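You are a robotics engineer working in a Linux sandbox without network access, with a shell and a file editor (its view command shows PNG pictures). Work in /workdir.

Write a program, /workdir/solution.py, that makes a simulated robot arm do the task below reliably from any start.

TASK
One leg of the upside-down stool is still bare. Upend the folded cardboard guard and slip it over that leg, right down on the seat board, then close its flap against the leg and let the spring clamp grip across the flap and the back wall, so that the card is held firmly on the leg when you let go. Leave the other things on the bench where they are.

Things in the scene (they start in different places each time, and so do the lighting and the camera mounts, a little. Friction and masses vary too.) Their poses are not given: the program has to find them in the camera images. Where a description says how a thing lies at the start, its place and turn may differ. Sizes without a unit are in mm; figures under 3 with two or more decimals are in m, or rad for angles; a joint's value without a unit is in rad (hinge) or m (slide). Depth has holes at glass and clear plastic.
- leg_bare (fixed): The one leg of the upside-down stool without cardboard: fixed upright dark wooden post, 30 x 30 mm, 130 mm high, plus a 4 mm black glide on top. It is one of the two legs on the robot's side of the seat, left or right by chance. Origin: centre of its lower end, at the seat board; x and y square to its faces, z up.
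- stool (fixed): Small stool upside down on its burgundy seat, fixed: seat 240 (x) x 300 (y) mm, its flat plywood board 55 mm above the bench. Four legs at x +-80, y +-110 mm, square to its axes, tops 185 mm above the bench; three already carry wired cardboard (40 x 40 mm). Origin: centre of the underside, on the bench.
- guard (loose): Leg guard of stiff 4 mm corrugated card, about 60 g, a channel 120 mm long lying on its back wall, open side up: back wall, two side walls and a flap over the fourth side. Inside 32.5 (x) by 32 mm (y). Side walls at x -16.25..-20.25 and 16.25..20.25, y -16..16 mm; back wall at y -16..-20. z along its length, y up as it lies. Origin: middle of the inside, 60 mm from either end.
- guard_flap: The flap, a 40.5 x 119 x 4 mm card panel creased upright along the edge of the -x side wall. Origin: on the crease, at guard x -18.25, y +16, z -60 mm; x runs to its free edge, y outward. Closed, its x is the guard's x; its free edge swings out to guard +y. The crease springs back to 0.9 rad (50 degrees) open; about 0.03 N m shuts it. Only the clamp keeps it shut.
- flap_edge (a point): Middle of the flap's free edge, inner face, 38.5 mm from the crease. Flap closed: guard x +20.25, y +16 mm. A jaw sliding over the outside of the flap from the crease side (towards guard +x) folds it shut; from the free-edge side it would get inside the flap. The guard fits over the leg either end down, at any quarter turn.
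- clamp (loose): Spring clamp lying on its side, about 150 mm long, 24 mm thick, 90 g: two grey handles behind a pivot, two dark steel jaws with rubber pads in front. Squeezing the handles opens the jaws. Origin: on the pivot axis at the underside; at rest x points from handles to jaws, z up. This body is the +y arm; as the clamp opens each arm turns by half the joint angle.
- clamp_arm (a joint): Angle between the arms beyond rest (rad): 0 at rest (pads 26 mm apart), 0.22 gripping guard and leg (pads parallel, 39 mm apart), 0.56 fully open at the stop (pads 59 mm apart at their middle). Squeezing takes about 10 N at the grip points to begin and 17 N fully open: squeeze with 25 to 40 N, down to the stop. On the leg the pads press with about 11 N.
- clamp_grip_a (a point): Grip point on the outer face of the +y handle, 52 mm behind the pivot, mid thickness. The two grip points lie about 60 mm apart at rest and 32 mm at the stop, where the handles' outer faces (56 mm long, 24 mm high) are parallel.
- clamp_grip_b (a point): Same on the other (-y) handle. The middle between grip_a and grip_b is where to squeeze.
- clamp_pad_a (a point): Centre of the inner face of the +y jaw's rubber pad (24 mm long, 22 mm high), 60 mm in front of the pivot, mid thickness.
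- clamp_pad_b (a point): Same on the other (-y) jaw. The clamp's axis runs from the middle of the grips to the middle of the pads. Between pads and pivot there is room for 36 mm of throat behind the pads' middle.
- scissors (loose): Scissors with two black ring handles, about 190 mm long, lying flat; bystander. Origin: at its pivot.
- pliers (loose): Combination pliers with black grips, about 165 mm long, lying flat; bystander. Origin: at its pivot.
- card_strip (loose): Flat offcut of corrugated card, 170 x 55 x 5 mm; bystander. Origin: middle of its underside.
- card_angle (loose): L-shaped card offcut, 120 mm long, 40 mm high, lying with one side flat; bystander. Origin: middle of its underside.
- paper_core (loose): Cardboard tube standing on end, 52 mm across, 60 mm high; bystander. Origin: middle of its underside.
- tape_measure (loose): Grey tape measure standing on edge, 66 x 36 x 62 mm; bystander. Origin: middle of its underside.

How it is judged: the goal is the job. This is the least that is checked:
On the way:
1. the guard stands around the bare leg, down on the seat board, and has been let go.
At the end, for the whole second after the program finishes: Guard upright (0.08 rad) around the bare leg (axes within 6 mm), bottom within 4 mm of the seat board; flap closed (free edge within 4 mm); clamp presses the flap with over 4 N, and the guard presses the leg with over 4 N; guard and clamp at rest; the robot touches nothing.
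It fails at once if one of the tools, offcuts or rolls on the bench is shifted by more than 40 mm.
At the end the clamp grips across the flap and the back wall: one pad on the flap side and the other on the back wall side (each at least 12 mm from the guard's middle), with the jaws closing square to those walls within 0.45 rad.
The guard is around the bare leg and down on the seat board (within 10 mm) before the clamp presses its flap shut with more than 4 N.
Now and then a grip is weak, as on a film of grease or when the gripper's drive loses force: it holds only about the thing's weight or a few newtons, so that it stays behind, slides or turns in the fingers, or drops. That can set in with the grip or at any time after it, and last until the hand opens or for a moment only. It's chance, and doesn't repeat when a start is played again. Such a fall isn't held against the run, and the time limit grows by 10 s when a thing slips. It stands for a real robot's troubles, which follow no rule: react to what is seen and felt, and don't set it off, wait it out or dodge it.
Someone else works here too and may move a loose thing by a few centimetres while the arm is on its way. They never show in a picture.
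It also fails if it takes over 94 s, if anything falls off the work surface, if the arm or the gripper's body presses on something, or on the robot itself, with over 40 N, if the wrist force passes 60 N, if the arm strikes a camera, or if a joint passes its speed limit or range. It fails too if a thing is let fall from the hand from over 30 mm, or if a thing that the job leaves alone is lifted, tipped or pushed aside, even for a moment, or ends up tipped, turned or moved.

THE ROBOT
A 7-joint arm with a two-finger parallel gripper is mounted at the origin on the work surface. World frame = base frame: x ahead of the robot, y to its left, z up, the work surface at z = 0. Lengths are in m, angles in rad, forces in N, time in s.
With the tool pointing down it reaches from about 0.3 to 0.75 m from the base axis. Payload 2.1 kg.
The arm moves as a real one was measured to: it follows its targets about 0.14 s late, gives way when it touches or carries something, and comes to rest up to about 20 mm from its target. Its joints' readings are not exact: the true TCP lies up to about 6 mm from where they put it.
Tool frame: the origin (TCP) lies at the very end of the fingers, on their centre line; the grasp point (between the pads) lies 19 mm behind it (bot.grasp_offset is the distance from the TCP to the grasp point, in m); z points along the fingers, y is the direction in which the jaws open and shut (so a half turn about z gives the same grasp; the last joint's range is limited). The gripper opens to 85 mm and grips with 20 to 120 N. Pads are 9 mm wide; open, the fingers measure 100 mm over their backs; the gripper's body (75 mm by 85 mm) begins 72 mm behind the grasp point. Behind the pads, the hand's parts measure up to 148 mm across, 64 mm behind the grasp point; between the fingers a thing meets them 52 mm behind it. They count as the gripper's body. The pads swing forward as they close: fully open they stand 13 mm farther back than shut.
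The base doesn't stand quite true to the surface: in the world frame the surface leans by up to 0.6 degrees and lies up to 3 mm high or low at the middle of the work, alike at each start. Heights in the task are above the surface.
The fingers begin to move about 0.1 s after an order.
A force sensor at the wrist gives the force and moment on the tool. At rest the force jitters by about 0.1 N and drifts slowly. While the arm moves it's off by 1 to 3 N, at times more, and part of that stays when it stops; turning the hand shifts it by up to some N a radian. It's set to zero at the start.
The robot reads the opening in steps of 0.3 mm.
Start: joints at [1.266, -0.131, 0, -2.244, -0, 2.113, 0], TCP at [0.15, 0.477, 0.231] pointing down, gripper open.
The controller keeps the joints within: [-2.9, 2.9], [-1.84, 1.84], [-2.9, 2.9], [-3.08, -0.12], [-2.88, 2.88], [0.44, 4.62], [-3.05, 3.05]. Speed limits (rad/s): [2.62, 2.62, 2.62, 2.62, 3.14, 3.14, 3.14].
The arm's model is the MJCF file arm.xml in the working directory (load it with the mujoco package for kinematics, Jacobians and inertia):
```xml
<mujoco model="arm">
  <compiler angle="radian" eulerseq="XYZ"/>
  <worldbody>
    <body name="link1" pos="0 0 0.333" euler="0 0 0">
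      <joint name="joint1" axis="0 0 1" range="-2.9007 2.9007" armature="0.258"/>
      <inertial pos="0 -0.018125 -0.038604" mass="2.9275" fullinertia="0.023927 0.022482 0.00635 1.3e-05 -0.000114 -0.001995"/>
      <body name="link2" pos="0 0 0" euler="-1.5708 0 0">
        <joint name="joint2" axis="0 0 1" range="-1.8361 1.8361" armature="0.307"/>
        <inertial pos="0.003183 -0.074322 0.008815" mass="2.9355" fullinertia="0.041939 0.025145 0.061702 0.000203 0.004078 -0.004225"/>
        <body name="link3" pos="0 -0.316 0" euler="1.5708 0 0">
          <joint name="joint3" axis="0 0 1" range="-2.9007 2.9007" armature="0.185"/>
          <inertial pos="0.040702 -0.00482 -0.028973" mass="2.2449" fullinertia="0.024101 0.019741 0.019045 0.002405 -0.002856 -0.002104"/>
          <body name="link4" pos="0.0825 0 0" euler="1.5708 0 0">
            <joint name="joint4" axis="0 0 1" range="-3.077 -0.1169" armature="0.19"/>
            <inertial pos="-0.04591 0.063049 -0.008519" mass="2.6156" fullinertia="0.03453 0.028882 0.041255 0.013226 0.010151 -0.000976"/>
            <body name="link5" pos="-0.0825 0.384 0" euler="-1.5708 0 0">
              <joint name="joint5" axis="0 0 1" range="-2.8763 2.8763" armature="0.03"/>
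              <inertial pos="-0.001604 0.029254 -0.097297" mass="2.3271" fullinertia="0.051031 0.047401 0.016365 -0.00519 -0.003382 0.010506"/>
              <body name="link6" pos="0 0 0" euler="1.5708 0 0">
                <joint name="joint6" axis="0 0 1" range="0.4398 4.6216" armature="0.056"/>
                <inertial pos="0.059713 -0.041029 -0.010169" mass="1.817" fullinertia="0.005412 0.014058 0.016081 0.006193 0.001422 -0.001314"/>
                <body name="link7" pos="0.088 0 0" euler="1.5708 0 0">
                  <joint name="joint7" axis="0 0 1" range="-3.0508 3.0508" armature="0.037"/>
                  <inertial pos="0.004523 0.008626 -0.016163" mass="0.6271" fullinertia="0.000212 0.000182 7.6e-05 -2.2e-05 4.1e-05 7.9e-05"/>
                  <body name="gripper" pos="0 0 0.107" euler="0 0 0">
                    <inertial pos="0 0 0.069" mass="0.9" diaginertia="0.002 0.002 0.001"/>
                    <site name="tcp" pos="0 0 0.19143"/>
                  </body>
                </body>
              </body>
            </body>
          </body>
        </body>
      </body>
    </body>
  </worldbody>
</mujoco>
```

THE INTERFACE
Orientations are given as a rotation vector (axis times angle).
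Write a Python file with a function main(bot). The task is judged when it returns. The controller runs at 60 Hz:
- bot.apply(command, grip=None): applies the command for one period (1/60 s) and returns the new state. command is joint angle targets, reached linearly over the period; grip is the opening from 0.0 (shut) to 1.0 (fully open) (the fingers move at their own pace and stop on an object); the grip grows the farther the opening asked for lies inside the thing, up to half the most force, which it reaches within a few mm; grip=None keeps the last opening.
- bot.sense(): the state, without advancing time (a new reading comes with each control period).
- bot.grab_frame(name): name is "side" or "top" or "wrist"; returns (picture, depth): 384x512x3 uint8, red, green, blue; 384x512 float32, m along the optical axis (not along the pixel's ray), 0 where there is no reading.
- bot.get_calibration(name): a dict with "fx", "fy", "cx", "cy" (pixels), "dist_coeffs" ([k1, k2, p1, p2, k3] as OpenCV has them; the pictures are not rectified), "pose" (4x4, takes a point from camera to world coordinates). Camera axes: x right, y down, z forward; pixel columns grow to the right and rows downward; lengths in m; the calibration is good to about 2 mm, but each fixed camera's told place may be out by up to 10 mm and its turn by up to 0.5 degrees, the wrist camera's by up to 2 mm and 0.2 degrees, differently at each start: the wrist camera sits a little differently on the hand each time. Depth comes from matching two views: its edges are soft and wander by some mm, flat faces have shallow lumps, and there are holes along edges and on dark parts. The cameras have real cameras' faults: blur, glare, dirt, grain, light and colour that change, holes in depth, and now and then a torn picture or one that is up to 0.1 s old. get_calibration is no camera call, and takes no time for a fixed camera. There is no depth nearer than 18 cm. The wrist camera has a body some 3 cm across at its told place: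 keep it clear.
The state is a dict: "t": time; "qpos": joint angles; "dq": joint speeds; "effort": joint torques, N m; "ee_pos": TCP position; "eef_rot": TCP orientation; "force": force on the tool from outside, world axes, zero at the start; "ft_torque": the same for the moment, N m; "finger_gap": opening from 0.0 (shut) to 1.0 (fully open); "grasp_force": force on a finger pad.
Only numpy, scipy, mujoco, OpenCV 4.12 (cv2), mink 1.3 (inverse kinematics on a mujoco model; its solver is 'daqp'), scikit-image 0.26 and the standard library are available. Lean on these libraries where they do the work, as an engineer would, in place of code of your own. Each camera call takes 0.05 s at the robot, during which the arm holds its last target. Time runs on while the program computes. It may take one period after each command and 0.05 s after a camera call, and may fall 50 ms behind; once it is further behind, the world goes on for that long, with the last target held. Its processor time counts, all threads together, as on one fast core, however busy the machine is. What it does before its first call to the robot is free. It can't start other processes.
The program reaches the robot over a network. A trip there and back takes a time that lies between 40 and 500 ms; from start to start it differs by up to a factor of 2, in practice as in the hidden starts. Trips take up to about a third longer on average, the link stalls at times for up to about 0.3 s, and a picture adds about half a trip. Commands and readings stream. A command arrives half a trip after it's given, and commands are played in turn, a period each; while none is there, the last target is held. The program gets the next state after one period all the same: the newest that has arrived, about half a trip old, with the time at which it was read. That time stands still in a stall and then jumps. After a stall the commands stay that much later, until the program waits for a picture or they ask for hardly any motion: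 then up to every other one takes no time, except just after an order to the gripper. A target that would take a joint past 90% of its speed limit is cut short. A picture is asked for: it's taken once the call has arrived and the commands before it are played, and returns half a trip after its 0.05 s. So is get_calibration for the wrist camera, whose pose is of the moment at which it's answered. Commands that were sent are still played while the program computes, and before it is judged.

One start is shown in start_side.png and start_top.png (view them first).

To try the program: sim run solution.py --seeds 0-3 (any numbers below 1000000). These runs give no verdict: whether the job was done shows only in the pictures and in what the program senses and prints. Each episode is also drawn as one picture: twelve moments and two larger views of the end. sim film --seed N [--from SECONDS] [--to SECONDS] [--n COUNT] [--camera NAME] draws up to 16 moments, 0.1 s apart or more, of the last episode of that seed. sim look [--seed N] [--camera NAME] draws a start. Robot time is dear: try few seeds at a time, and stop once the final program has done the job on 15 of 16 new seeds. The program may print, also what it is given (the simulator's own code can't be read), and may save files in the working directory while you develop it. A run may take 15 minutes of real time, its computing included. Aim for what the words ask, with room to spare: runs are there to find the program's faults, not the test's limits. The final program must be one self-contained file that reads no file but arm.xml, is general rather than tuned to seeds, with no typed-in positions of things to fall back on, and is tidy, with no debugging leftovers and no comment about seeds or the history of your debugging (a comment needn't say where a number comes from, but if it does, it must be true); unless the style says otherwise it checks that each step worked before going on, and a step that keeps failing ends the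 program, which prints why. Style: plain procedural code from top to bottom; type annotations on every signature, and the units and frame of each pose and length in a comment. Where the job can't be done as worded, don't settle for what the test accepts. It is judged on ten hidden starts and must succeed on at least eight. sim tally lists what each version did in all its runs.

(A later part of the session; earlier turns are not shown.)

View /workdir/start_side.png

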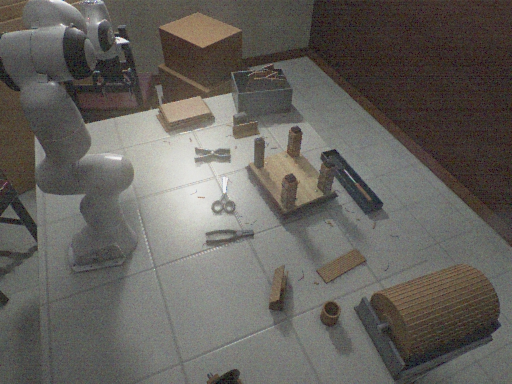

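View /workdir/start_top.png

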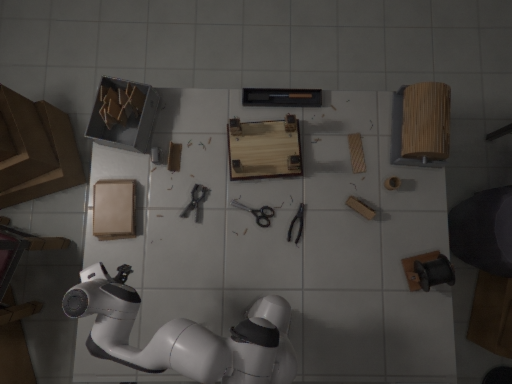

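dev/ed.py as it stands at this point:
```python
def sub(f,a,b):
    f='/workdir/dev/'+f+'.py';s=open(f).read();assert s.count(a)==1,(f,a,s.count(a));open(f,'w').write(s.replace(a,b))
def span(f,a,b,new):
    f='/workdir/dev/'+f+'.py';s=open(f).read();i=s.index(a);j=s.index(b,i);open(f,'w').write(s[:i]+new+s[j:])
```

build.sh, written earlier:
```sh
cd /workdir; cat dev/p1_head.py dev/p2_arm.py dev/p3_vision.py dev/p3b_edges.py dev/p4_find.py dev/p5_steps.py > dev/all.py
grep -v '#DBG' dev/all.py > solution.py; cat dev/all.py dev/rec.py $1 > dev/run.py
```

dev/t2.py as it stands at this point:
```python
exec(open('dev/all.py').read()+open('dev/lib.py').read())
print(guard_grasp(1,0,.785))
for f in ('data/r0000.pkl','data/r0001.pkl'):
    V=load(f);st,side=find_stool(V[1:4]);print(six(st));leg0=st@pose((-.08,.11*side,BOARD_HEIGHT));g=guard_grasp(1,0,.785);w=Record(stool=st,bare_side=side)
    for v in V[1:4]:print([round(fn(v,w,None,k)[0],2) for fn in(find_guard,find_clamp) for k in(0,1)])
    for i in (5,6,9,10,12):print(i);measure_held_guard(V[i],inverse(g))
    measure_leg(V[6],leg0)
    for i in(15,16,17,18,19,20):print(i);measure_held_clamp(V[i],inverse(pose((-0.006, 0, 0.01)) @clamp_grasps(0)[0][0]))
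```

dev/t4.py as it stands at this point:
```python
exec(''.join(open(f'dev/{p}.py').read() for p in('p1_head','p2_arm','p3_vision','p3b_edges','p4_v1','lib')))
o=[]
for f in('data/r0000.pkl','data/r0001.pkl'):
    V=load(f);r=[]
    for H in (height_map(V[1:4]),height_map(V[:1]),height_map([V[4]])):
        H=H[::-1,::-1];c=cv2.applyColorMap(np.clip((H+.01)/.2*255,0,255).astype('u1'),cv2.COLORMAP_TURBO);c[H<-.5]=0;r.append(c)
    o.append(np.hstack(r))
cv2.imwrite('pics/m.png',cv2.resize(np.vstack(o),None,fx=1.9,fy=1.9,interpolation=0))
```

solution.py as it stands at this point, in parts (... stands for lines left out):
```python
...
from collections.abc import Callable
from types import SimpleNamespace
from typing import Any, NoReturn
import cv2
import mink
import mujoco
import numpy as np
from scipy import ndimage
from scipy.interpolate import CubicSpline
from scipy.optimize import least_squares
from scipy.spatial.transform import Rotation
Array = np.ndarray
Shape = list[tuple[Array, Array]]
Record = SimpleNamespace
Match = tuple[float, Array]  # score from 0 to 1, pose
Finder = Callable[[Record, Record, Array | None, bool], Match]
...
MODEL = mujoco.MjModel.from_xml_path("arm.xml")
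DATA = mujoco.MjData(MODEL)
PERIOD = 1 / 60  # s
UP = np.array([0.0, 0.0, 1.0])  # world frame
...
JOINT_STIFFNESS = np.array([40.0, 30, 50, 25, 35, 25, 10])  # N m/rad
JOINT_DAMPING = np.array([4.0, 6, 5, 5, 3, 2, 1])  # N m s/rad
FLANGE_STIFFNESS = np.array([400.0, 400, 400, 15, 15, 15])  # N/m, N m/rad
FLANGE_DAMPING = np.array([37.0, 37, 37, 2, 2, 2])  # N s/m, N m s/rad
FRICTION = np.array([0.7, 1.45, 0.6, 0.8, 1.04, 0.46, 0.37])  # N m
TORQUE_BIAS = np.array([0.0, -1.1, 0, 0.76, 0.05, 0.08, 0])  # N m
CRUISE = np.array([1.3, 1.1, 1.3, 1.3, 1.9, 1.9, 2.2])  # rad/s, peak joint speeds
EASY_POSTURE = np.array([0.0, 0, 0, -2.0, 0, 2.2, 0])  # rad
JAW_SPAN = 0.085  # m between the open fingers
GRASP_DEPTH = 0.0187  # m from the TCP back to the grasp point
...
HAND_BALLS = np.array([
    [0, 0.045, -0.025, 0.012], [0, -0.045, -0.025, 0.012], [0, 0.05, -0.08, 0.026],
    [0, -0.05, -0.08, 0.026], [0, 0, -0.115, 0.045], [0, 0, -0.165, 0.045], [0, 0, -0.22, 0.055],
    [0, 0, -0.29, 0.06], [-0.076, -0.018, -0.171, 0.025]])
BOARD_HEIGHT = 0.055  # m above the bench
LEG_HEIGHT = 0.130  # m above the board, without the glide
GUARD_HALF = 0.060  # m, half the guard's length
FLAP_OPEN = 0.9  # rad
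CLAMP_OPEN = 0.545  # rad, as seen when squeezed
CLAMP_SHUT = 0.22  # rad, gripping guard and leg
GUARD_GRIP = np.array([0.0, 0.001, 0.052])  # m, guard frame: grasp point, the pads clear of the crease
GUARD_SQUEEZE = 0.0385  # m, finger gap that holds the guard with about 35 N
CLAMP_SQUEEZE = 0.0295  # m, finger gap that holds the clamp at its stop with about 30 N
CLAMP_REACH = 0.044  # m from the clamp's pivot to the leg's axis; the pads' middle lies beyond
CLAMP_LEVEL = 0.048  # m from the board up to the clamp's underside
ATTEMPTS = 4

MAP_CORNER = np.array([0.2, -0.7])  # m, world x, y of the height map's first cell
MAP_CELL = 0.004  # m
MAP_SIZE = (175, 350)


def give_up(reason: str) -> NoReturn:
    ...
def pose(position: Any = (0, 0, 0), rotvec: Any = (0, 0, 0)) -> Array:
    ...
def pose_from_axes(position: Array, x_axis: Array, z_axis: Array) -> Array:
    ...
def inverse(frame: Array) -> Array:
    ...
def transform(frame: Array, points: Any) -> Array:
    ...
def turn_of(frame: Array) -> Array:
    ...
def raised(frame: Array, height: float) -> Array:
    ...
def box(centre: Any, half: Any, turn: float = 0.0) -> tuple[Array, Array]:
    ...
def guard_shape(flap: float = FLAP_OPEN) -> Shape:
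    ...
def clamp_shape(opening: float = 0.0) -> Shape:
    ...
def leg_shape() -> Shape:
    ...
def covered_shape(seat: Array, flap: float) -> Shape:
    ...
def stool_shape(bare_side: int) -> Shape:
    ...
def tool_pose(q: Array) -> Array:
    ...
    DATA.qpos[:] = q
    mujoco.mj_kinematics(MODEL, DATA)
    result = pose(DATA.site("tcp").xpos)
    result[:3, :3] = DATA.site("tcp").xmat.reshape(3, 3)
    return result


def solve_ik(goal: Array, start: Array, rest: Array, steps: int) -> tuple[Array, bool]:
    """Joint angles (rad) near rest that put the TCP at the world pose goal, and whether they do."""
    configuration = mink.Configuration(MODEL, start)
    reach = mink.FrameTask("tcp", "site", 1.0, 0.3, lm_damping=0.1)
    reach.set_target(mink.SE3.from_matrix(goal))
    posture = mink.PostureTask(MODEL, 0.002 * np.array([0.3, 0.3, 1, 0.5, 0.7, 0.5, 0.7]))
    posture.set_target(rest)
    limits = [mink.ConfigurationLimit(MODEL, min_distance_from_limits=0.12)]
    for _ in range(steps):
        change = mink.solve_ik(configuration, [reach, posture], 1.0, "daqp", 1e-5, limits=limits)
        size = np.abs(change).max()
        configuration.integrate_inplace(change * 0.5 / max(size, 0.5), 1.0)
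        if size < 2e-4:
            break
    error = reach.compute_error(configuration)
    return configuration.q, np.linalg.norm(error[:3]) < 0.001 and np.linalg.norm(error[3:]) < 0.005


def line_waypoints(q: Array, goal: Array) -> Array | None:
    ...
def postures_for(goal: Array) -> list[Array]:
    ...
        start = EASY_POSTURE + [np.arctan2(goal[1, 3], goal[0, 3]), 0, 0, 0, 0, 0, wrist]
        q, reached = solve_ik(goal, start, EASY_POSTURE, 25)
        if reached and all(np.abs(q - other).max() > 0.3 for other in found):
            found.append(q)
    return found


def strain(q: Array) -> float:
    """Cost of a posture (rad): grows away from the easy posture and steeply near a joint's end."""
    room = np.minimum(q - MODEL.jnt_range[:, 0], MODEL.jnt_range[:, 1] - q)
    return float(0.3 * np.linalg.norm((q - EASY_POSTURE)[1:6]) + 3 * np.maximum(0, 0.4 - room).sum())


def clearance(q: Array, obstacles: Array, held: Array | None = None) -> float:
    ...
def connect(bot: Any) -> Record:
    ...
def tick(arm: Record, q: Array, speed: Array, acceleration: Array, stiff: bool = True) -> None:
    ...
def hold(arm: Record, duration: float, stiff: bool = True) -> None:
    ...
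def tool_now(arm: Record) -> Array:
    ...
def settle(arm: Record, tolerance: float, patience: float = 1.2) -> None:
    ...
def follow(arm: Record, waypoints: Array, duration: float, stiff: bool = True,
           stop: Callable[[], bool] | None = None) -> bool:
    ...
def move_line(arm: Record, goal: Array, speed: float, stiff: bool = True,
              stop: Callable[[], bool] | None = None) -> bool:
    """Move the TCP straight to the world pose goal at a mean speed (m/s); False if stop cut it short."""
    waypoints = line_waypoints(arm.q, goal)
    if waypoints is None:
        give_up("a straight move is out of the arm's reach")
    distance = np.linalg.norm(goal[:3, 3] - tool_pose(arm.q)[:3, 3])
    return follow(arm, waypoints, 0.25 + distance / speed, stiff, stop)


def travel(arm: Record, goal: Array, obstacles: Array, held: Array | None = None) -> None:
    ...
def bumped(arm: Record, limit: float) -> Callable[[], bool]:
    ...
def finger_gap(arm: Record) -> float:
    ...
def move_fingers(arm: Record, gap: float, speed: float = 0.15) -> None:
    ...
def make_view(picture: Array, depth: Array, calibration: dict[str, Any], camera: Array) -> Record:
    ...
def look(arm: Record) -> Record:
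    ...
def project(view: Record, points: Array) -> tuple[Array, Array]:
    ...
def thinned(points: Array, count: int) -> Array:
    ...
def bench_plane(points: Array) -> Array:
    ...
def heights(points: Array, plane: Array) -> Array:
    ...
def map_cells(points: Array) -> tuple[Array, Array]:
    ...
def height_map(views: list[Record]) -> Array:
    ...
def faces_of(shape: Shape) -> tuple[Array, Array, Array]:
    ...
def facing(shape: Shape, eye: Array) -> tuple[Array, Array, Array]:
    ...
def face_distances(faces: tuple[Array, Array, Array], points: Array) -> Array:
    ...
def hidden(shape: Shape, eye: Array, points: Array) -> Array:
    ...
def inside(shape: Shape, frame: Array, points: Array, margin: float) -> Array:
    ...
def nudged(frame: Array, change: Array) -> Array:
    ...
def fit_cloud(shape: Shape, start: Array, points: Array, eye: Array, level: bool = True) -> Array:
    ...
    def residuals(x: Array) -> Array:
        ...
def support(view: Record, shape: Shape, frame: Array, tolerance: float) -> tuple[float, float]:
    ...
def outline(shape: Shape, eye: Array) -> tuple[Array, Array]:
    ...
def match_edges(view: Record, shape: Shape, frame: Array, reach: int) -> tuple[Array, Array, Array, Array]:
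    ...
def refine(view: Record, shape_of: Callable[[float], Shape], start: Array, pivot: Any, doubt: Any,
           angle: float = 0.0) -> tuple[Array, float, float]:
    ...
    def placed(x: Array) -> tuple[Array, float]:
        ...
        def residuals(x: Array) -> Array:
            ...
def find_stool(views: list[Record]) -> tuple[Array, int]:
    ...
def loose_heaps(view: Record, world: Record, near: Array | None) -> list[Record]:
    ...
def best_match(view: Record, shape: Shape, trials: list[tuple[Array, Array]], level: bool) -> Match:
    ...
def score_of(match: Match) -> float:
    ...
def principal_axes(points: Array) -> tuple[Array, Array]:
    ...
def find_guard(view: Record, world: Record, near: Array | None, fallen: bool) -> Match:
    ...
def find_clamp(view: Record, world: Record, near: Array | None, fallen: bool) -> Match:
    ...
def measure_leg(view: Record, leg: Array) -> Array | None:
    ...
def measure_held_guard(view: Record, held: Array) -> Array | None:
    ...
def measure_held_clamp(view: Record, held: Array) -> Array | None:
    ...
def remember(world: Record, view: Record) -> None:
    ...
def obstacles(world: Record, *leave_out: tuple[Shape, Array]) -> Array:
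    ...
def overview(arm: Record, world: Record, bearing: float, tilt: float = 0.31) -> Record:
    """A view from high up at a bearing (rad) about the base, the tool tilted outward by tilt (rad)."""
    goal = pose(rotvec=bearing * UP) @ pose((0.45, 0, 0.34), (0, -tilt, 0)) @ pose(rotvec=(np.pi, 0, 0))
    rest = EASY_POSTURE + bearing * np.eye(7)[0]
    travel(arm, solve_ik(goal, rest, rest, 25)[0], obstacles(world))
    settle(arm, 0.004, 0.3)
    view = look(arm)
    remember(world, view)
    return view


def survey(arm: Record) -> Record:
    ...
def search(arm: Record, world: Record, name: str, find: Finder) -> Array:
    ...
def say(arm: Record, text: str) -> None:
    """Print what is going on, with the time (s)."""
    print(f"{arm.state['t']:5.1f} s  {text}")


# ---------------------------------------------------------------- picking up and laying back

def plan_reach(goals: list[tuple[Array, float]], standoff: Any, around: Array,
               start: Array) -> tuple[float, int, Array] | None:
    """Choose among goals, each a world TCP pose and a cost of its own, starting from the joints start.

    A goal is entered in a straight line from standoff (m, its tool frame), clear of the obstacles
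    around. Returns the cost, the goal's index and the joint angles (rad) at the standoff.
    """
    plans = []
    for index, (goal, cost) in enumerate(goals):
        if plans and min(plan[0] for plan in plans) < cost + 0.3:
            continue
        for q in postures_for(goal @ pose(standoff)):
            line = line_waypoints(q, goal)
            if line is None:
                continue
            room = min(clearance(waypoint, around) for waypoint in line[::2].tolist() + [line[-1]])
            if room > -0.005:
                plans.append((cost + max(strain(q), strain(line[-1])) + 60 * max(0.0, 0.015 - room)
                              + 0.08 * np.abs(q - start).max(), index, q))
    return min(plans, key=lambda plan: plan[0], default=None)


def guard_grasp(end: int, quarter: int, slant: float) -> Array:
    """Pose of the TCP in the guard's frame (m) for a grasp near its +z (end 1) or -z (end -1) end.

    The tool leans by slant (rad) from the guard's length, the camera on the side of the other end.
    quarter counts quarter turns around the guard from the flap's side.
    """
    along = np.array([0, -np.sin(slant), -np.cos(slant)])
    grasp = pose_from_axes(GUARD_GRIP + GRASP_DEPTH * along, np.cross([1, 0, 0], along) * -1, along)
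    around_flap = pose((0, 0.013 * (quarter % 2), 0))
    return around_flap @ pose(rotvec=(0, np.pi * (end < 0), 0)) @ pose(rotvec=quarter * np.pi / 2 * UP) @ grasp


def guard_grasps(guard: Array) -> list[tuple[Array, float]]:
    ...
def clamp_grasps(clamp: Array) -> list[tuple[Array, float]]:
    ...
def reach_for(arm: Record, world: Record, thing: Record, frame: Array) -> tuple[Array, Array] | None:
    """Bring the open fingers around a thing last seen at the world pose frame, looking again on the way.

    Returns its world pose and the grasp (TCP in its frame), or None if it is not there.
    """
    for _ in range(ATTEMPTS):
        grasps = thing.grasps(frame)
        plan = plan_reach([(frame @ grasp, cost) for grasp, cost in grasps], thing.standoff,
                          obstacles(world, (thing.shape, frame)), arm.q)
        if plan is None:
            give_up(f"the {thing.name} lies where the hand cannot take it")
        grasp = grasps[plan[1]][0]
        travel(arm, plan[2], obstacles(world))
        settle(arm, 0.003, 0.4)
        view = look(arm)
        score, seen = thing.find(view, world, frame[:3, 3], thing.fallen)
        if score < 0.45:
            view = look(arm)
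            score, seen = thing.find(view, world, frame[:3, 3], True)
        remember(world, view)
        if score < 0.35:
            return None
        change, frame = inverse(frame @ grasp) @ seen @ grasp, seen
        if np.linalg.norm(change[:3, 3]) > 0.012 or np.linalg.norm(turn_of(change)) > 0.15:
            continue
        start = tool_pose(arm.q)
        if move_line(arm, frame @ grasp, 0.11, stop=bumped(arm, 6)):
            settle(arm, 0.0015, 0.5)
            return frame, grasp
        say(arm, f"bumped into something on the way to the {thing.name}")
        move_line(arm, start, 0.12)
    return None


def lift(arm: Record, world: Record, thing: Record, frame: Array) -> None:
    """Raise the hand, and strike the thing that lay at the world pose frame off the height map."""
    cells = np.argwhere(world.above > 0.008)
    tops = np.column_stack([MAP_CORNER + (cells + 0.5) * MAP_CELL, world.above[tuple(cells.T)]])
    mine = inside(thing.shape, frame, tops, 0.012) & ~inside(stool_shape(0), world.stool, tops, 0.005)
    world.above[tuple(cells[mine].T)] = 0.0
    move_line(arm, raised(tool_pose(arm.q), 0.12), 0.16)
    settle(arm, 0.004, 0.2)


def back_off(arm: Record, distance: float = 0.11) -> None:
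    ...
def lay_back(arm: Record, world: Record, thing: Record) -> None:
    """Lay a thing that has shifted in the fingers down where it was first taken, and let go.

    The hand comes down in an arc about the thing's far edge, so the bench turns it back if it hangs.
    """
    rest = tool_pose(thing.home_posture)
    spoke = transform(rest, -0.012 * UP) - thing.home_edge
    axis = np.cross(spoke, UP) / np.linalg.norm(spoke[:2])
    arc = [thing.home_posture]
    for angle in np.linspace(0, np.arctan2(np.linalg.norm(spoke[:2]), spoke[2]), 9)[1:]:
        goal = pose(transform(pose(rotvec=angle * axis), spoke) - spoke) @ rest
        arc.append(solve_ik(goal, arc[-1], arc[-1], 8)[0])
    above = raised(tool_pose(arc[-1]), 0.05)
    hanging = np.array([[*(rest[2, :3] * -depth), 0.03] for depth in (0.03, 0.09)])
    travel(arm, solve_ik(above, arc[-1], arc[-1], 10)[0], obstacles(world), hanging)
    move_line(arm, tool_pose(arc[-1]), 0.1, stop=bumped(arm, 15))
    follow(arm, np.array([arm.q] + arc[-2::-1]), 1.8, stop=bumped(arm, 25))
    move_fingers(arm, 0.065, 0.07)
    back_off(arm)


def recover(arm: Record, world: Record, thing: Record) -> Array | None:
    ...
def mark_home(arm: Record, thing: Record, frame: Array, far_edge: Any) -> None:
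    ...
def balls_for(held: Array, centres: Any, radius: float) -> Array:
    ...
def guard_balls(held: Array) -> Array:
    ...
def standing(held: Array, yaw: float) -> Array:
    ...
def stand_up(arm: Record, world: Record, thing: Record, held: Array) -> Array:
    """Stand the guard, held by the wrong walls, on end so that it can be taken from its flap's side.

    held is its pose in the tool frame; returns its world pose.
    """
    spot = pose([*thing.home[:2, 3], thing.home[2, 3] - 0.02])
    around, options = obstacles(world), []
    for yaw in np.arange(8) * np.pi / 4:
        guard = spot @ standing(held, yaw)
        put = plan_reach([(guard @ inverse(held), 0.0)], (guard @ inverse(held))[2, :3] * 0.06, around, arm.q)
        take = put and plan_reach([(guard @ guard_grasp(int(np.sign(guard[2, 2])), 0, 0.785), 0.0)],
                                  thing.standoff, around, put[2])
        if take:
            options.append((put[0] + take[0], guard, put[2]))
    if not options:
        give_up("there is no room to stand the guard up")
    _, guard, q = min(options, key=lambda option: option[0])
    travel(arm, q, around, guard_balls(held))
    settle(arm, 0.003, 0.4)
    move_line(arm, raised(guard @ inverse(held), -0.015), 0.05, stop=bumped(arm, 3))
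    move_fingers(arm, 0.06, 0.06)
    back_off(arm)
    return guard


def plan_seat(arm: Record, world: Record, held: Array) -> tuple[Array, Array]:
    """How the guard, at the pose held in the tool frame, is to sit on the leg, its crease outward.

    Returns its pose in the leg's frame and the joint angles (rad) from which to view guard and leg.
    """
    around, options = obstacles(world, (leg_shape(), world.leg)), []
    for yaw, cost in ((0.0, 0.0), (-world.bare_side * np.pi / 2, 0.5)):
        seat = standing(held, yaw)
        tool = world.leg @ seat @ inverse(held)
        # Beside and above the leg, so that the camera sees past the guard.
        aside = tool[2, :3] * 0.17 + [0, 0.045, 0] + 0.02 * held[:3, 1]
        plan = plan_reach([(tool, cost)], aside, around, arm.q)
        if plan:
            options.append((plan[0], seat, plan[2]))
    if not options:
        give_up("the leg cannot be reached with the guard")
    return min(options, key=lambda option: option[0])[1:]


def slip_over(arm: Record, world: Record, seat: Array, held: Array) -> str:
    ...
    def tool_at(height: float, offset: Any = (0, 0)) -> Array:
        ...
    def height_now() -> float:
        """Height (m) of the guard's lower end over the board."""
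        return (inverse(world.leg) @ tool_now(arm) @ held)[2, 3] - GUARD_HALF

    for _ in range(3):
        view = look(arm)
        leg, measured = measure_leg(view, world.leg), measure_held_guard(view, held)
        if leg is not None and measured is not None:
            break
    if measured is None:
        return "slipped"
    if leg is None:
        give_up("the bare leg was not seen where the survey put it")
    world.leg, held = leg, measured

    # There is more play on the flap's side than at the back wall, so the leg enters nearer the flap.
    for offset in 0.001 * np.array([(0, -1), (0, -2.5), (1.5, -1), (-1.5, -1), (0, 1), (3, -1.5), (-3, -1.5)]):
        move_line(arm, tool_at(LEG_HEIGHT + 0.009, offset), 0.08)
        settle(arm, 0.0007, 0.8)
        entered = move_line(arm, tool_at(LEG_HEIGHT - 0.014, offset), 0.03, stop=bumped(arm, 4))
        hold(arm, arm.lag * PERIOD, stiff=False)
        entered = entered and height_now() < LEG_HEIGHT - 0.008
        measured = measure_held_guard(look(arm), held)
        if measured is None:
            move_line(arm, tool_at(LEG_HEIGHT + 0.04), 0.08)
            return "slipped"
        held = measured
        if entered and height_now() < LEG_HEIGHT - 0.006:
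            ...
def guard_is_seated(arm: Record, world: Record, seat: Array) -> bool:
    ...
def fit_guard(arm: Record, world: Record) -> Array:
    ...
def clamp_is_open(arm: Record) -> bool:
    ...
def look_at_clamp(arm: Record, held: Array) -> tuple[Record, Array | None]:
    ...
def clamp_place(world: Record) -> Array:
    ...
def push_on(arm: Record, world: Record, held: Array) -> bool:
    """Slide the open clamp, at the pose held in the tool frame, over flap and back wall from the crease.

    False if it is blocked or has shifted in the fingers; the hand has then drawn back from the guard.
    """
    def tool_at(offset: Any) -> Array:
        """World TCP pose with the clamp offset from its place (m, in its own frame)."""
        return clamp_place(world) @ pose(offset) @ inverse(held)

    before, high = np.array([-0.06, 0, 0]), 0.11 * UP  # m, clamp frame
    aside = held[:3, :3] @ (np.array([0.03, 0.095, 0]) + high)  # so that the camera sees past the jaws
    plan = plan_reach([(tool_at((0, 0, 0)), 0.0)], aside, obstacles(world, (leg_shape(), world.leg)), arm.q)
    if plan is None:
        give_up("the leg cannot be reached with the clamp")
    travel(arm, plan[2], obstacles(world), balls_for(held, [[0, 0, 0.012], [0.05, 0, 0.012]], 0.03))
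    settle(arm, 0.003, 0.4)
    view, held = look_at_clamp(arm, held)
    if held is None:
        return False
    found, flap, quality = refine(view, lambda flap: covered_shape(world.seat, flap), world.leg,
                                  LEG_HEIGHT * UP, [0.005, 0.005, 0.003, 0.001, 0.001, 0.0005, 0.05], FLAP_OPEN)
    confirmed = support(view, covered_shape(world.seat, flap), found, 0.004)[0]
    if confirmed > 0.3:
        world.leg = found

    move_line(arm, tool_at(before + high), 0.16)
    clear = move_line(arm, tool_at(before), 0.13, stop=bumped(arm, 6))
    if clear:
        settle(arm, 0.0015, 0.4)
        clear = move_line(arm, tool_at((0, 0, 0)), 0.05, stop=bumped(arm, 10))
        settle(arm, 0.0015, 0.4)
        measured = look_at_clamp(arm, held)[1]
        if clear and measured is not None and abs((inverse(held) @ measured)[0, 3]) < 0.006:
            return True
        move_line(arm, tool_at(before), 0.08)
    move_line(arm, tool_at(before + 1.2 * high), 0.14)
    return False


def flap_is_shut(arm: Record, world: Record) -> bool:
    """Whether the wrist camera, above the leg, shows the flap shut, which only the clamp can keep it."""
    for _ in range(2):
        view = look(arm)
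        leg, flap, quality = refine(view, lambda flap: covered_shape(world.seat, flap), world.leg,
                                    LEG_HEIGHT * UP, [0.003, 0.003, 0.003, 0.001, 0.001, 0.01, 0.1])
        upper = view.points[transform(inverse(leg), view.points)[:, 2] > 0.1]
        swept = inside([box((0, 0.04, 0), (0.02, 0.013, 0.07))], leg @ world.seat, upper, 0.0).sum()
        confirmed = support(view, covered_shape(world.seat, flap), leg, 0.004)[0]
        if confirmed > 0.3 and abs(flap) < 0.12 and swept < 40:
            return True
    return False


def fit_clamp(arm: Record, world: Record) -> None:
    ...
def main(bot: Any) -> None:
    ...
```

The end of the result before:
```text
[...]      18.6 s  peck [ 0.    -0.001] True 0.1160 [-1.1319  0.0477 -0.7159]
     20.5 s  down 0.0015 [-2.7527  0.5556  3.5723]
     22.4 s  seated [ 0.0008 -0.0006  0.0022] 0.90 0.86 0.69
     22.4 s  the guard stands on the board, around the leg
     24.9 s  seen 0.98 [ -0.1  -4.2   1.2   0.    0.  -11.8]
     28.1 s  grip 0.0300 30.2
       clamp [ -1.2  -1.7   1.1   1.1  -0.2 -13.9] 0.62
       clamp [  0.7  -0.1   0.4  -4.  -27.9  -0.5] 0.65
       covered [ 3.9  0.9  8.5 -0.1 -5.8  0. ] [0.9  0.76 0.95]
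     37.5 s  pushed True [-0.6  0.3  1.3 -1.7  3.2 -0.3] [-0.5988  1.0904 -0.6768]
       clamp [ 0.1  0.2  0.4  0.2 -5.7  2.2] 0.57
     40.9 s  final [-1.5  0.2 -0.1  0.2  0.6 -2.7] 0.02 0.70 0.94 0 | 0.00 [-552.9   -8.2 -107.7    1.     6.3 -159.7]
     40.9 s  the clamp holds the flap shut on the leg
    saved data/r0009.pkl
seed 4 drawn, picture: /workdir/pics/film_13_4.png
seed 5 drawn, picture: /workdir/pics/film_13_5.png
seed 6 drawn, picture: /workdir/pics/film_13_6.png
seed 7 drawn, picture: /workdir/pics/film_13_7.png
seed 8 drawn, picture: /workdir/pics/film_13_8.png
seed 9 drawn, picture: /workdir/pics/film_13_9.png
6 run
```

```bash
cd /workdir; cat > dev/t6.py <<'E'
exec(open('dev/all.py').read()+open('dev/lib.py').read())
ims=[]
for f in ('r0005','r0010','r0009','r0006'):
    V=load(f'data/{f}.pkl');st,side=find_stool(V[1:4]);leg=st@pose((-.08,.11*side,BOARD_HEIGHT));v=V[-1]
    L=transform(inverse(leg),v.points);k=(abs(L[:,:2]).max(1)<.03)&(L[:,2]>.1);print(np.histogram(L[k,2]*1000,np.arange(110,146,2))[0])
    k=(abs(L[:,:2]).max(1)<.08)&(abs(L[:,2])<.02);print('board',np.median(L[k,2])*1000)
    c=project(v,transform(leg,[[0,0,.12]]))[0][0].astype(int)
    ims.append(draw(v,[],crop=(c[0]-50,max(0,c[1]-50),c[0]+50,max(0,c[1]-50)+190),k=5))
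cv2.imwrite('pics/m.png',cv2.convertScaleAbs(np.hstack(ims),alpha=1.4))
log=pickle.load(open('data/r0007.pkl','rb'))[0]
for l in log[-300::30]:print(l[1]['qpos'])
E
export OMP_NUM_THREADS=1 OPENBLAS_NUM_THREADS=1; python dev/t6.py
```

View /workdir/pics/m.png

```text
stool widths [0.03 0.04] 1
[  3   3   3   8   3  18  43 126 482 115  41  47 224 970 280 494  28]
board 7.067327303359155
stool widths [0.03 0.04] 1
[  6   9   9  26  58 433 256  52  55  97 773 507 392 183   0   0   0]
board 1.997467945445336
stool widths [0.03 0.04] 1
[   1    6    3    7    6   13   28   75  481  127   38   45  152 1045  305  442   57]
board 7.805293562213149
stool widths [0.03 0.04] 1
[  4   5  15  38 296 549  80  33  49 342 920 281 357   4   0   0   0]
board 0.6695827760453965
[-0.09 -0.1  -0.02 -2.1   0.    2.17 -1.38]
[-0.02 -0.03  0.02 -2.09 -0.01  2.14 -2.19]
[ 0.02  0.03  0.04 -2.08 -0.01  2.12 -2.67]
[ 0.04  0.04  0.05 -2.08 -0.02  2.11 -2.82]
[ 0.04  0.04  0.05 -2.08 -0.02  2.11 -2.82]
[ 0.01 -0.04  0.04 -2.17 -0.01  2.12 -2.84]
[-0.04 -0.22  0.03 -2.38 -0.01  2.14 -2.93]
[ 0.02 -0.29 -0.06 -2.44 -0.04  2.14 -2.93]
[ 0.02 -0.21 -0.06 -2.49 -0.04  2.26 -2.93]
[ 0.02 -0.09 -0.07 -2.56 -0.04  2.45 -2.93]
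```

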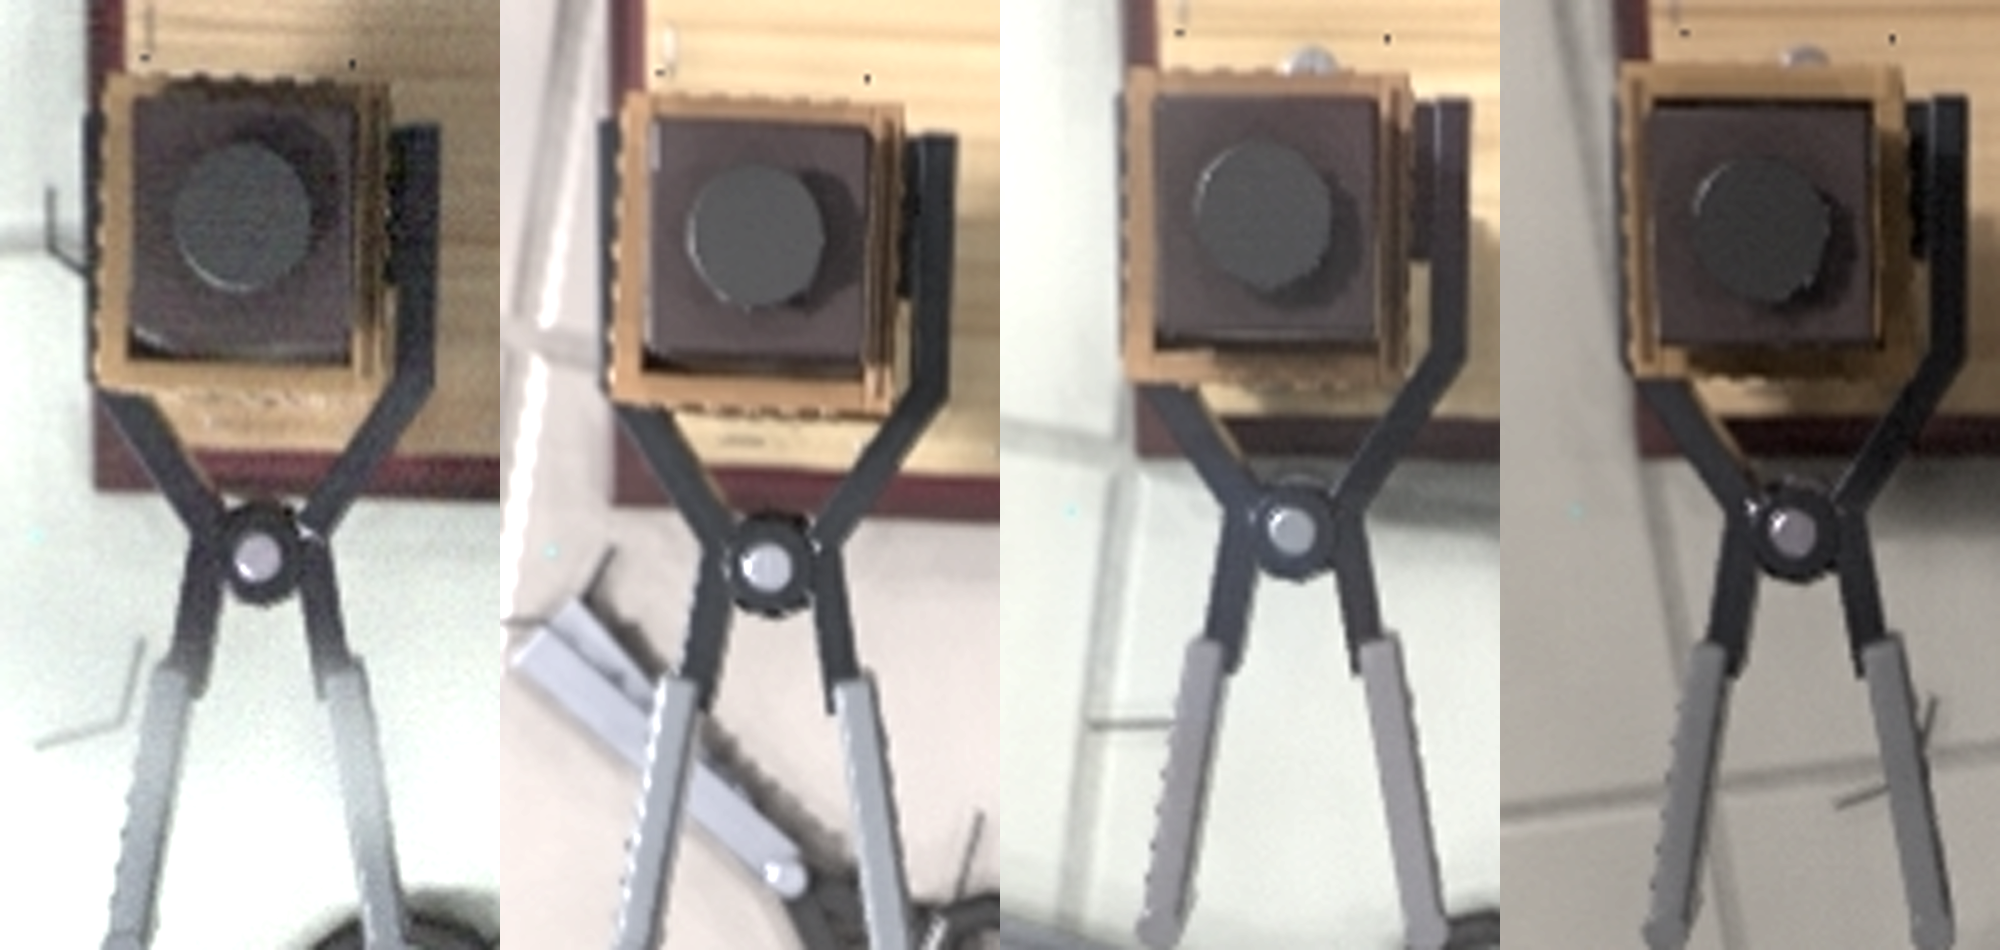

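```bash
cd /workdir/dev; python - <<'E'
from ed import *
span('p2_arm','def solve_ik','def strain','''def solve_ik(goal: Array, start: Array, rest: Array, margin: float) -> tuple[Array, bool]:
    """Joint angles (rad) that put the TCP at the world pose goal, and whether they do.

    They are sought from start, drawn towards rest and kept margin (rad) inside their ranges.
    """
    configuration = mink.Configuration(MODEL, start)
    reach = mink.FrameTask("tcp", "site", 1.0, 0.3, lm_damping=0.1)
    reach.set_target(mink.SE3.from_matrix(goal))
    posture = mink.PostureTask(MODEL, 0.002 * np.array([0.3, 0.3, 1, 0.5, 0.7, 0.5, 0.7]))
    posture.set_target(rest)
    limits = [mink.ConfigurationLimit(MODEL, min_distance_from_limits=margin)]
    for _ in range(25):
        change = mink.solve_ik(configuration, [reach, posture], 1.0, "daqp", 1e-5, limits=limits)
        size = np.abs(change).max()
        configuration.integrate_inplace(change * 0.5 / max(size, 0.5), 1.0)
        if size < 1e-3:
            break
    error = reach.compute_error(configuration)
    return configuration.q, np.linalg.norm(error[:3]) < 0.001 and np.linalg.norm(error[3:]) < 0.005


def line_waypoints(q: Array, goals: list[Array], margin: float) -> Array | None:
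    """Joint waypoints (rad) on straight lines from q through world TCP poses; None if out of reach.

    margin: see solve_ik.
    """
    waypoints = [q]
    for goal in goals:
        start = tool_pose(q)
        shift, turn = goal[:3, 3] - start[:3, 3], turn_of(inverse(start) @ goal)
        count = 2 + int(np.linalg.norm(shift) / 0.03 + np.linalg.norm(turn) / 0.15)
        for share in np.arange(1, count + 1) / count:
            q, reached = solve_ik(pose(share * shift) @ start @ pose(rotvec=share * turn), q, q, margin)
            if not reached or np.abs(q - waypoints[-1]).max() > 0.6:
                return None
            waypoints.append(q)
    return np.array(waypoints)


def postures_for(goal: Array) -> list[Array]:
    """Joint angles (rad) for the world TCP pose goal, sought from several turns of wrist and elbow."""
    found = []
    for wrist, elbow in ((-2, 0), (0, 0), (2, 0), (-2.5, -1), (2.5, 1)):
        if elbow and any(abs(q[6]) < 2.6 for q in found):
            break
        bearing = np.arctan2(goal[1, 3], goal[0, 3])
        start = EASY_POSTURE + [bearing - elbow, -0.5 * abs(elbow), elbow, 0, 0, 0, wrist]
        q, reached = solve_ik(goal, start, EASY_POSTURE, 0.22)
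        if reached and all(np.abs(q - other).max() > 0.3 for other in found):
            found.append(q)
    return found


''')
sub('p2_arm','line_waypoints(arm.q, goal)','line_waypoints(arm.q, [goal], 0.06)')
sub('p5_steps','solve_ik(goal, rest, rest, 25)','solve_ik(goal, rest, rest, 0.2)')
sub('p5_steps','solve_ik(goal, arc[-1], arc[-1], 8)','solve_ik(goal, arc[-1], arc[-1], 0.06)')
sub('p5_steps','solve_ik(above, arc[-1], arc[-1], 10)','solve_ik(above, arc[-1], arc[-1], 0.06)')
span('p5_steps','def plan_reach','def guard_grasp(','''def plan_routes(routes: list[tuple[list[Array], float]], around: Array,
                start: Array) -> tuple[float, int, Array] | None:
    """Choose among routes, each world TCP poses to be joined by straight lines and a cost of its own.

    A route must be in reach and clear of the obstacles around (see clearance); the arm is at the
    joint angles start (rad). Returns the cost, the route's index and the joint angles it begins at.
    """
    plans = []
    for index, (route, cost) in enumerate(routes):
        if plans and min(plan[0] for plan in plans) < cost + 0.3:
            continue
        for q in postures_for(route[-1]):
            back = line_waypoints(q, route[-2::-1], 0.12)
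            line = None if back is None else line_waypoints(back[-1], route[1:], 0.12)
            if line is None:
                continue
            room = min(clearance(waypoint, around) for waypoint in line)
            print('   plan', index, line[0], line[-1], round(room, 3), round(max(map(strain, line)), 2))  #DBG
            if room > -0.005:
                plans.append((cost + max(map(strain, line)) + 60 * max(0.0, 0.015 - room)
                              + 0.08 * np.abs(line[0] - start).max(), index, line[0]))
    return min(plans, key=lambda plan: plan[0], default=None)


def pick_route(thing: Record, tool: Array) -> list[Array]:
    """World TCP poses from a look at a thing to its grasp at the world pose tool, and up."""
    return [tool @ pose(thing.standoff), tool, raised(tool, LIFT)]


''')
sub('p1_head','ATTEMPTS = 4','LIFT = 0.12  # m by which a thing is raised before it is carried\nATTEMPTS = 4')
sub('p5_steps','raised(tool_pose(arm.q), 0.12), 0.16)','raised(tool_pose(arm.q), LIFT), 0.16)')
sub('p5_steps','''plan_reach([(frame @ grasp, cost) for grasp, cost in grasps], thing.standoff,
                          obstacles(''','''plan_routes([(pick_route(thing, frame @ grasp), cost) for grasp, cost in grasps],
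                           obstacles(''')
span('p5_steps','        put = plan_reach','        if take:','''        tool, regrasp = guard @ inverse(held), guard @ guard_grasp(int(np.sign(guard[2, 2])), 0, 0.785)
        put = plan_routes([([raised(tool, 0.04), tool, tool @ pose(-0.11 * UP)], 0.0)], around, arm.q)
        take = put and plan_routes([(pick_route(thing, regrasp), 0.0)], around, put[2])
''')
span('p5_steps','        # Beside and above the leg, so that the camera sees past the guard','        if plan:','''        aside = raised(tool, 0.17) @ pose([0, 0.045, 0] + 0.02 * held[:3, 1])  # the camera sees past the guard
        plan = plan_routes([([aside, raised(tool, 0.14), tool, tool @ pose(-0.11 * UP)], cost)], around, arm.q)
''')
span('p5_steps','    aside = held[:3, :3] @','    if plan is None:','''    aside = np.array([0.03, 0.095, 0]) + high  # the camera sees past the jaws
    route = [tool_at(offset) for offset in (aside, before + high, before, (0, 0, 0), 0.13 * UP)]
    plan = plan_routes([(route, 0.0)], obstacles(world, (leg_shape(), world.leg)), arm.q)
''')
sub('p5_steps','''        held = measured
        if entered and''','''        if np.linalg.norm((inverse(held) @ measured)[:3, 3]) > 0.004:
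            held = measured
        if entered and''')
sub('p5_steps','if confirmed > 0.3 and abs(flap) < 0.12 and swept < 40:','if confirmed > 0.3 and abs(flap) < 0.2 and swept < 40:')
E
cd ..; sh dev/build.sh; cat > dev/t7.py <<'E'
exec(open('solution.py').read()+open('dev/lib.py').read())
rng=np.random.default_rng(0);none=np.array([[5.,5,0]]);held=inverse(pose((-0.007, 0, 0.004)) @clamp_grasps(0)[0][0]);t=time.time();bad=0;S=[]
for i in range(80):
    st=pose((rng.uniform(.57,.68),rng.uniform(-.08,.08),0),rng.uniform(-.35,.35)*UP);side=rng.choice([1,-1])
    w=Record(leg=st@pose((-.08,.11*side,.055)),seat=np.eye(4));ta=lambda o:clamp_place(w)@pose(o)@inverse(held)
    b,h=np.array([-.06,0,0]),.11*UP;route=[ta(o) for o in(np.array([.03,.095,0])+h,b+h,b,(0,0,0),.13*UP)]
    p=plan_routes([(route,0.)],none,EASY_POSTURE)
    if p is None:print('none',six(w.leg));continue
    S.append(p[0])
    if p[0]>1.4:print(p[0],p[2])
    for k in range(2):
        d=pose(rng.normal(0,.004,3),rng.normal(0,.025,3));q=p[2]
        for r in route[1:]:
            l=line_waypoints(q,[r@d],.06)
            if l is None:print('exec fail',q);break
            q=l[-1]
print(np.percentile(S,[10,50,90,100]),(time.time()-t)/80)
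th=Record(standoff=(0,0,-.13));S=[]
for i in range(80):
    C=pose((rng.uniform(.4,.54),rng.choice([1,-1])*rng.uniform(.26,.44),0),rng.uniform(-3.2,3.2)*UP)
    if i%2:C=pose(C[:3,3],(np.arctan2(C[1,3],C[0,3])+rng.uniform(-.3,.3))*UP)
    p=plan_routes([(pick_route(th,C@clamp_grasps(0)[0][0]),0.)],none,EASY_POSTURE)
    if p is None:print('none pick',six(C))
    else:S.append(p[0])
print(np.percentile(S,[10,50,90,100]))
E
export OMP_NUM_THREADS=1 OPENBLAS_NUM_THREADS=1; python dev/t7.py
```

```text
1.461146762393415 [-0.94 -0.57  0.92 -2.47  0.5   2.05  2.93]
1.4553503007579005 [ 0.85 -0.41 -0.65 -2.48 -0.29  2.12 -2.41]
1.4177000507197208 [ 1.27 -0.23 -1.26 -2.2  -0.26  2.12 -2.72]
1.4965874649112614 [ 1.   -0.27 -0.46 -2.4  -0.14  2.15 -2.73]
1.5049096210485309 [ 1.15 -0.3  -1.13 -2.26 -0.31  2.11 -2.72]
1.4654111013827706 [-1.29 -0.42  1.1  -2.32  0.43  2.08  2.93]
1.4548534568169242 [-0.95 -0.47  1.   -2.39  0.46  2.07  2.93]
1.492896843697365 [-0.62 -0.59  1.03 -2.42  0.56  2.02  2.93]
1.409960983035201 [-0.53 -0.51  0.75 -2.51  0.39  2.09  2.93]
1.4186803327699942 [ 0.75 -0.37 -0.57 -2.46 -0.23  2.13 -2.64]
1.50129041414114 [-1.24 -0.46  1.22 -2.28  0.49  2.05  2.93]
1.4211494932590223 [-0.9  -0.41  0.93 -2.38  0.38  2.1   2.93]
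1.438579978478204 [ 0.66 -0.42 -0.6  -2.49 -0.27  2.12 -2.54]
1.42739218050973 [-0.85 -0.5   0.85 -2.46  0.42  2.08  2.93]
1.448835803393367 [-0.78 -0.35  1.1  -2.3   0.36  2.1   2.93]
1.4394060407223521 [ 1.42 -0.15 -0.99 -2.23 -0.15  2.14 -2.74]
1.4743291459814751 [-0.45 -0.6   0.71 -2.58  0.43  2.06  2.84]
1.466550025253408 [-0.91 -0.4   1.13 -2.3   0.41  2.08  2.93]
1.4170566527571662 [-1.07 -0.36  0.97 -2.34  0.34  2.11  2.93]
[0.37 1.03 1.46 1.5 ] 0.26804601550102236
[0.27 0.77 1.11 1.23]
```

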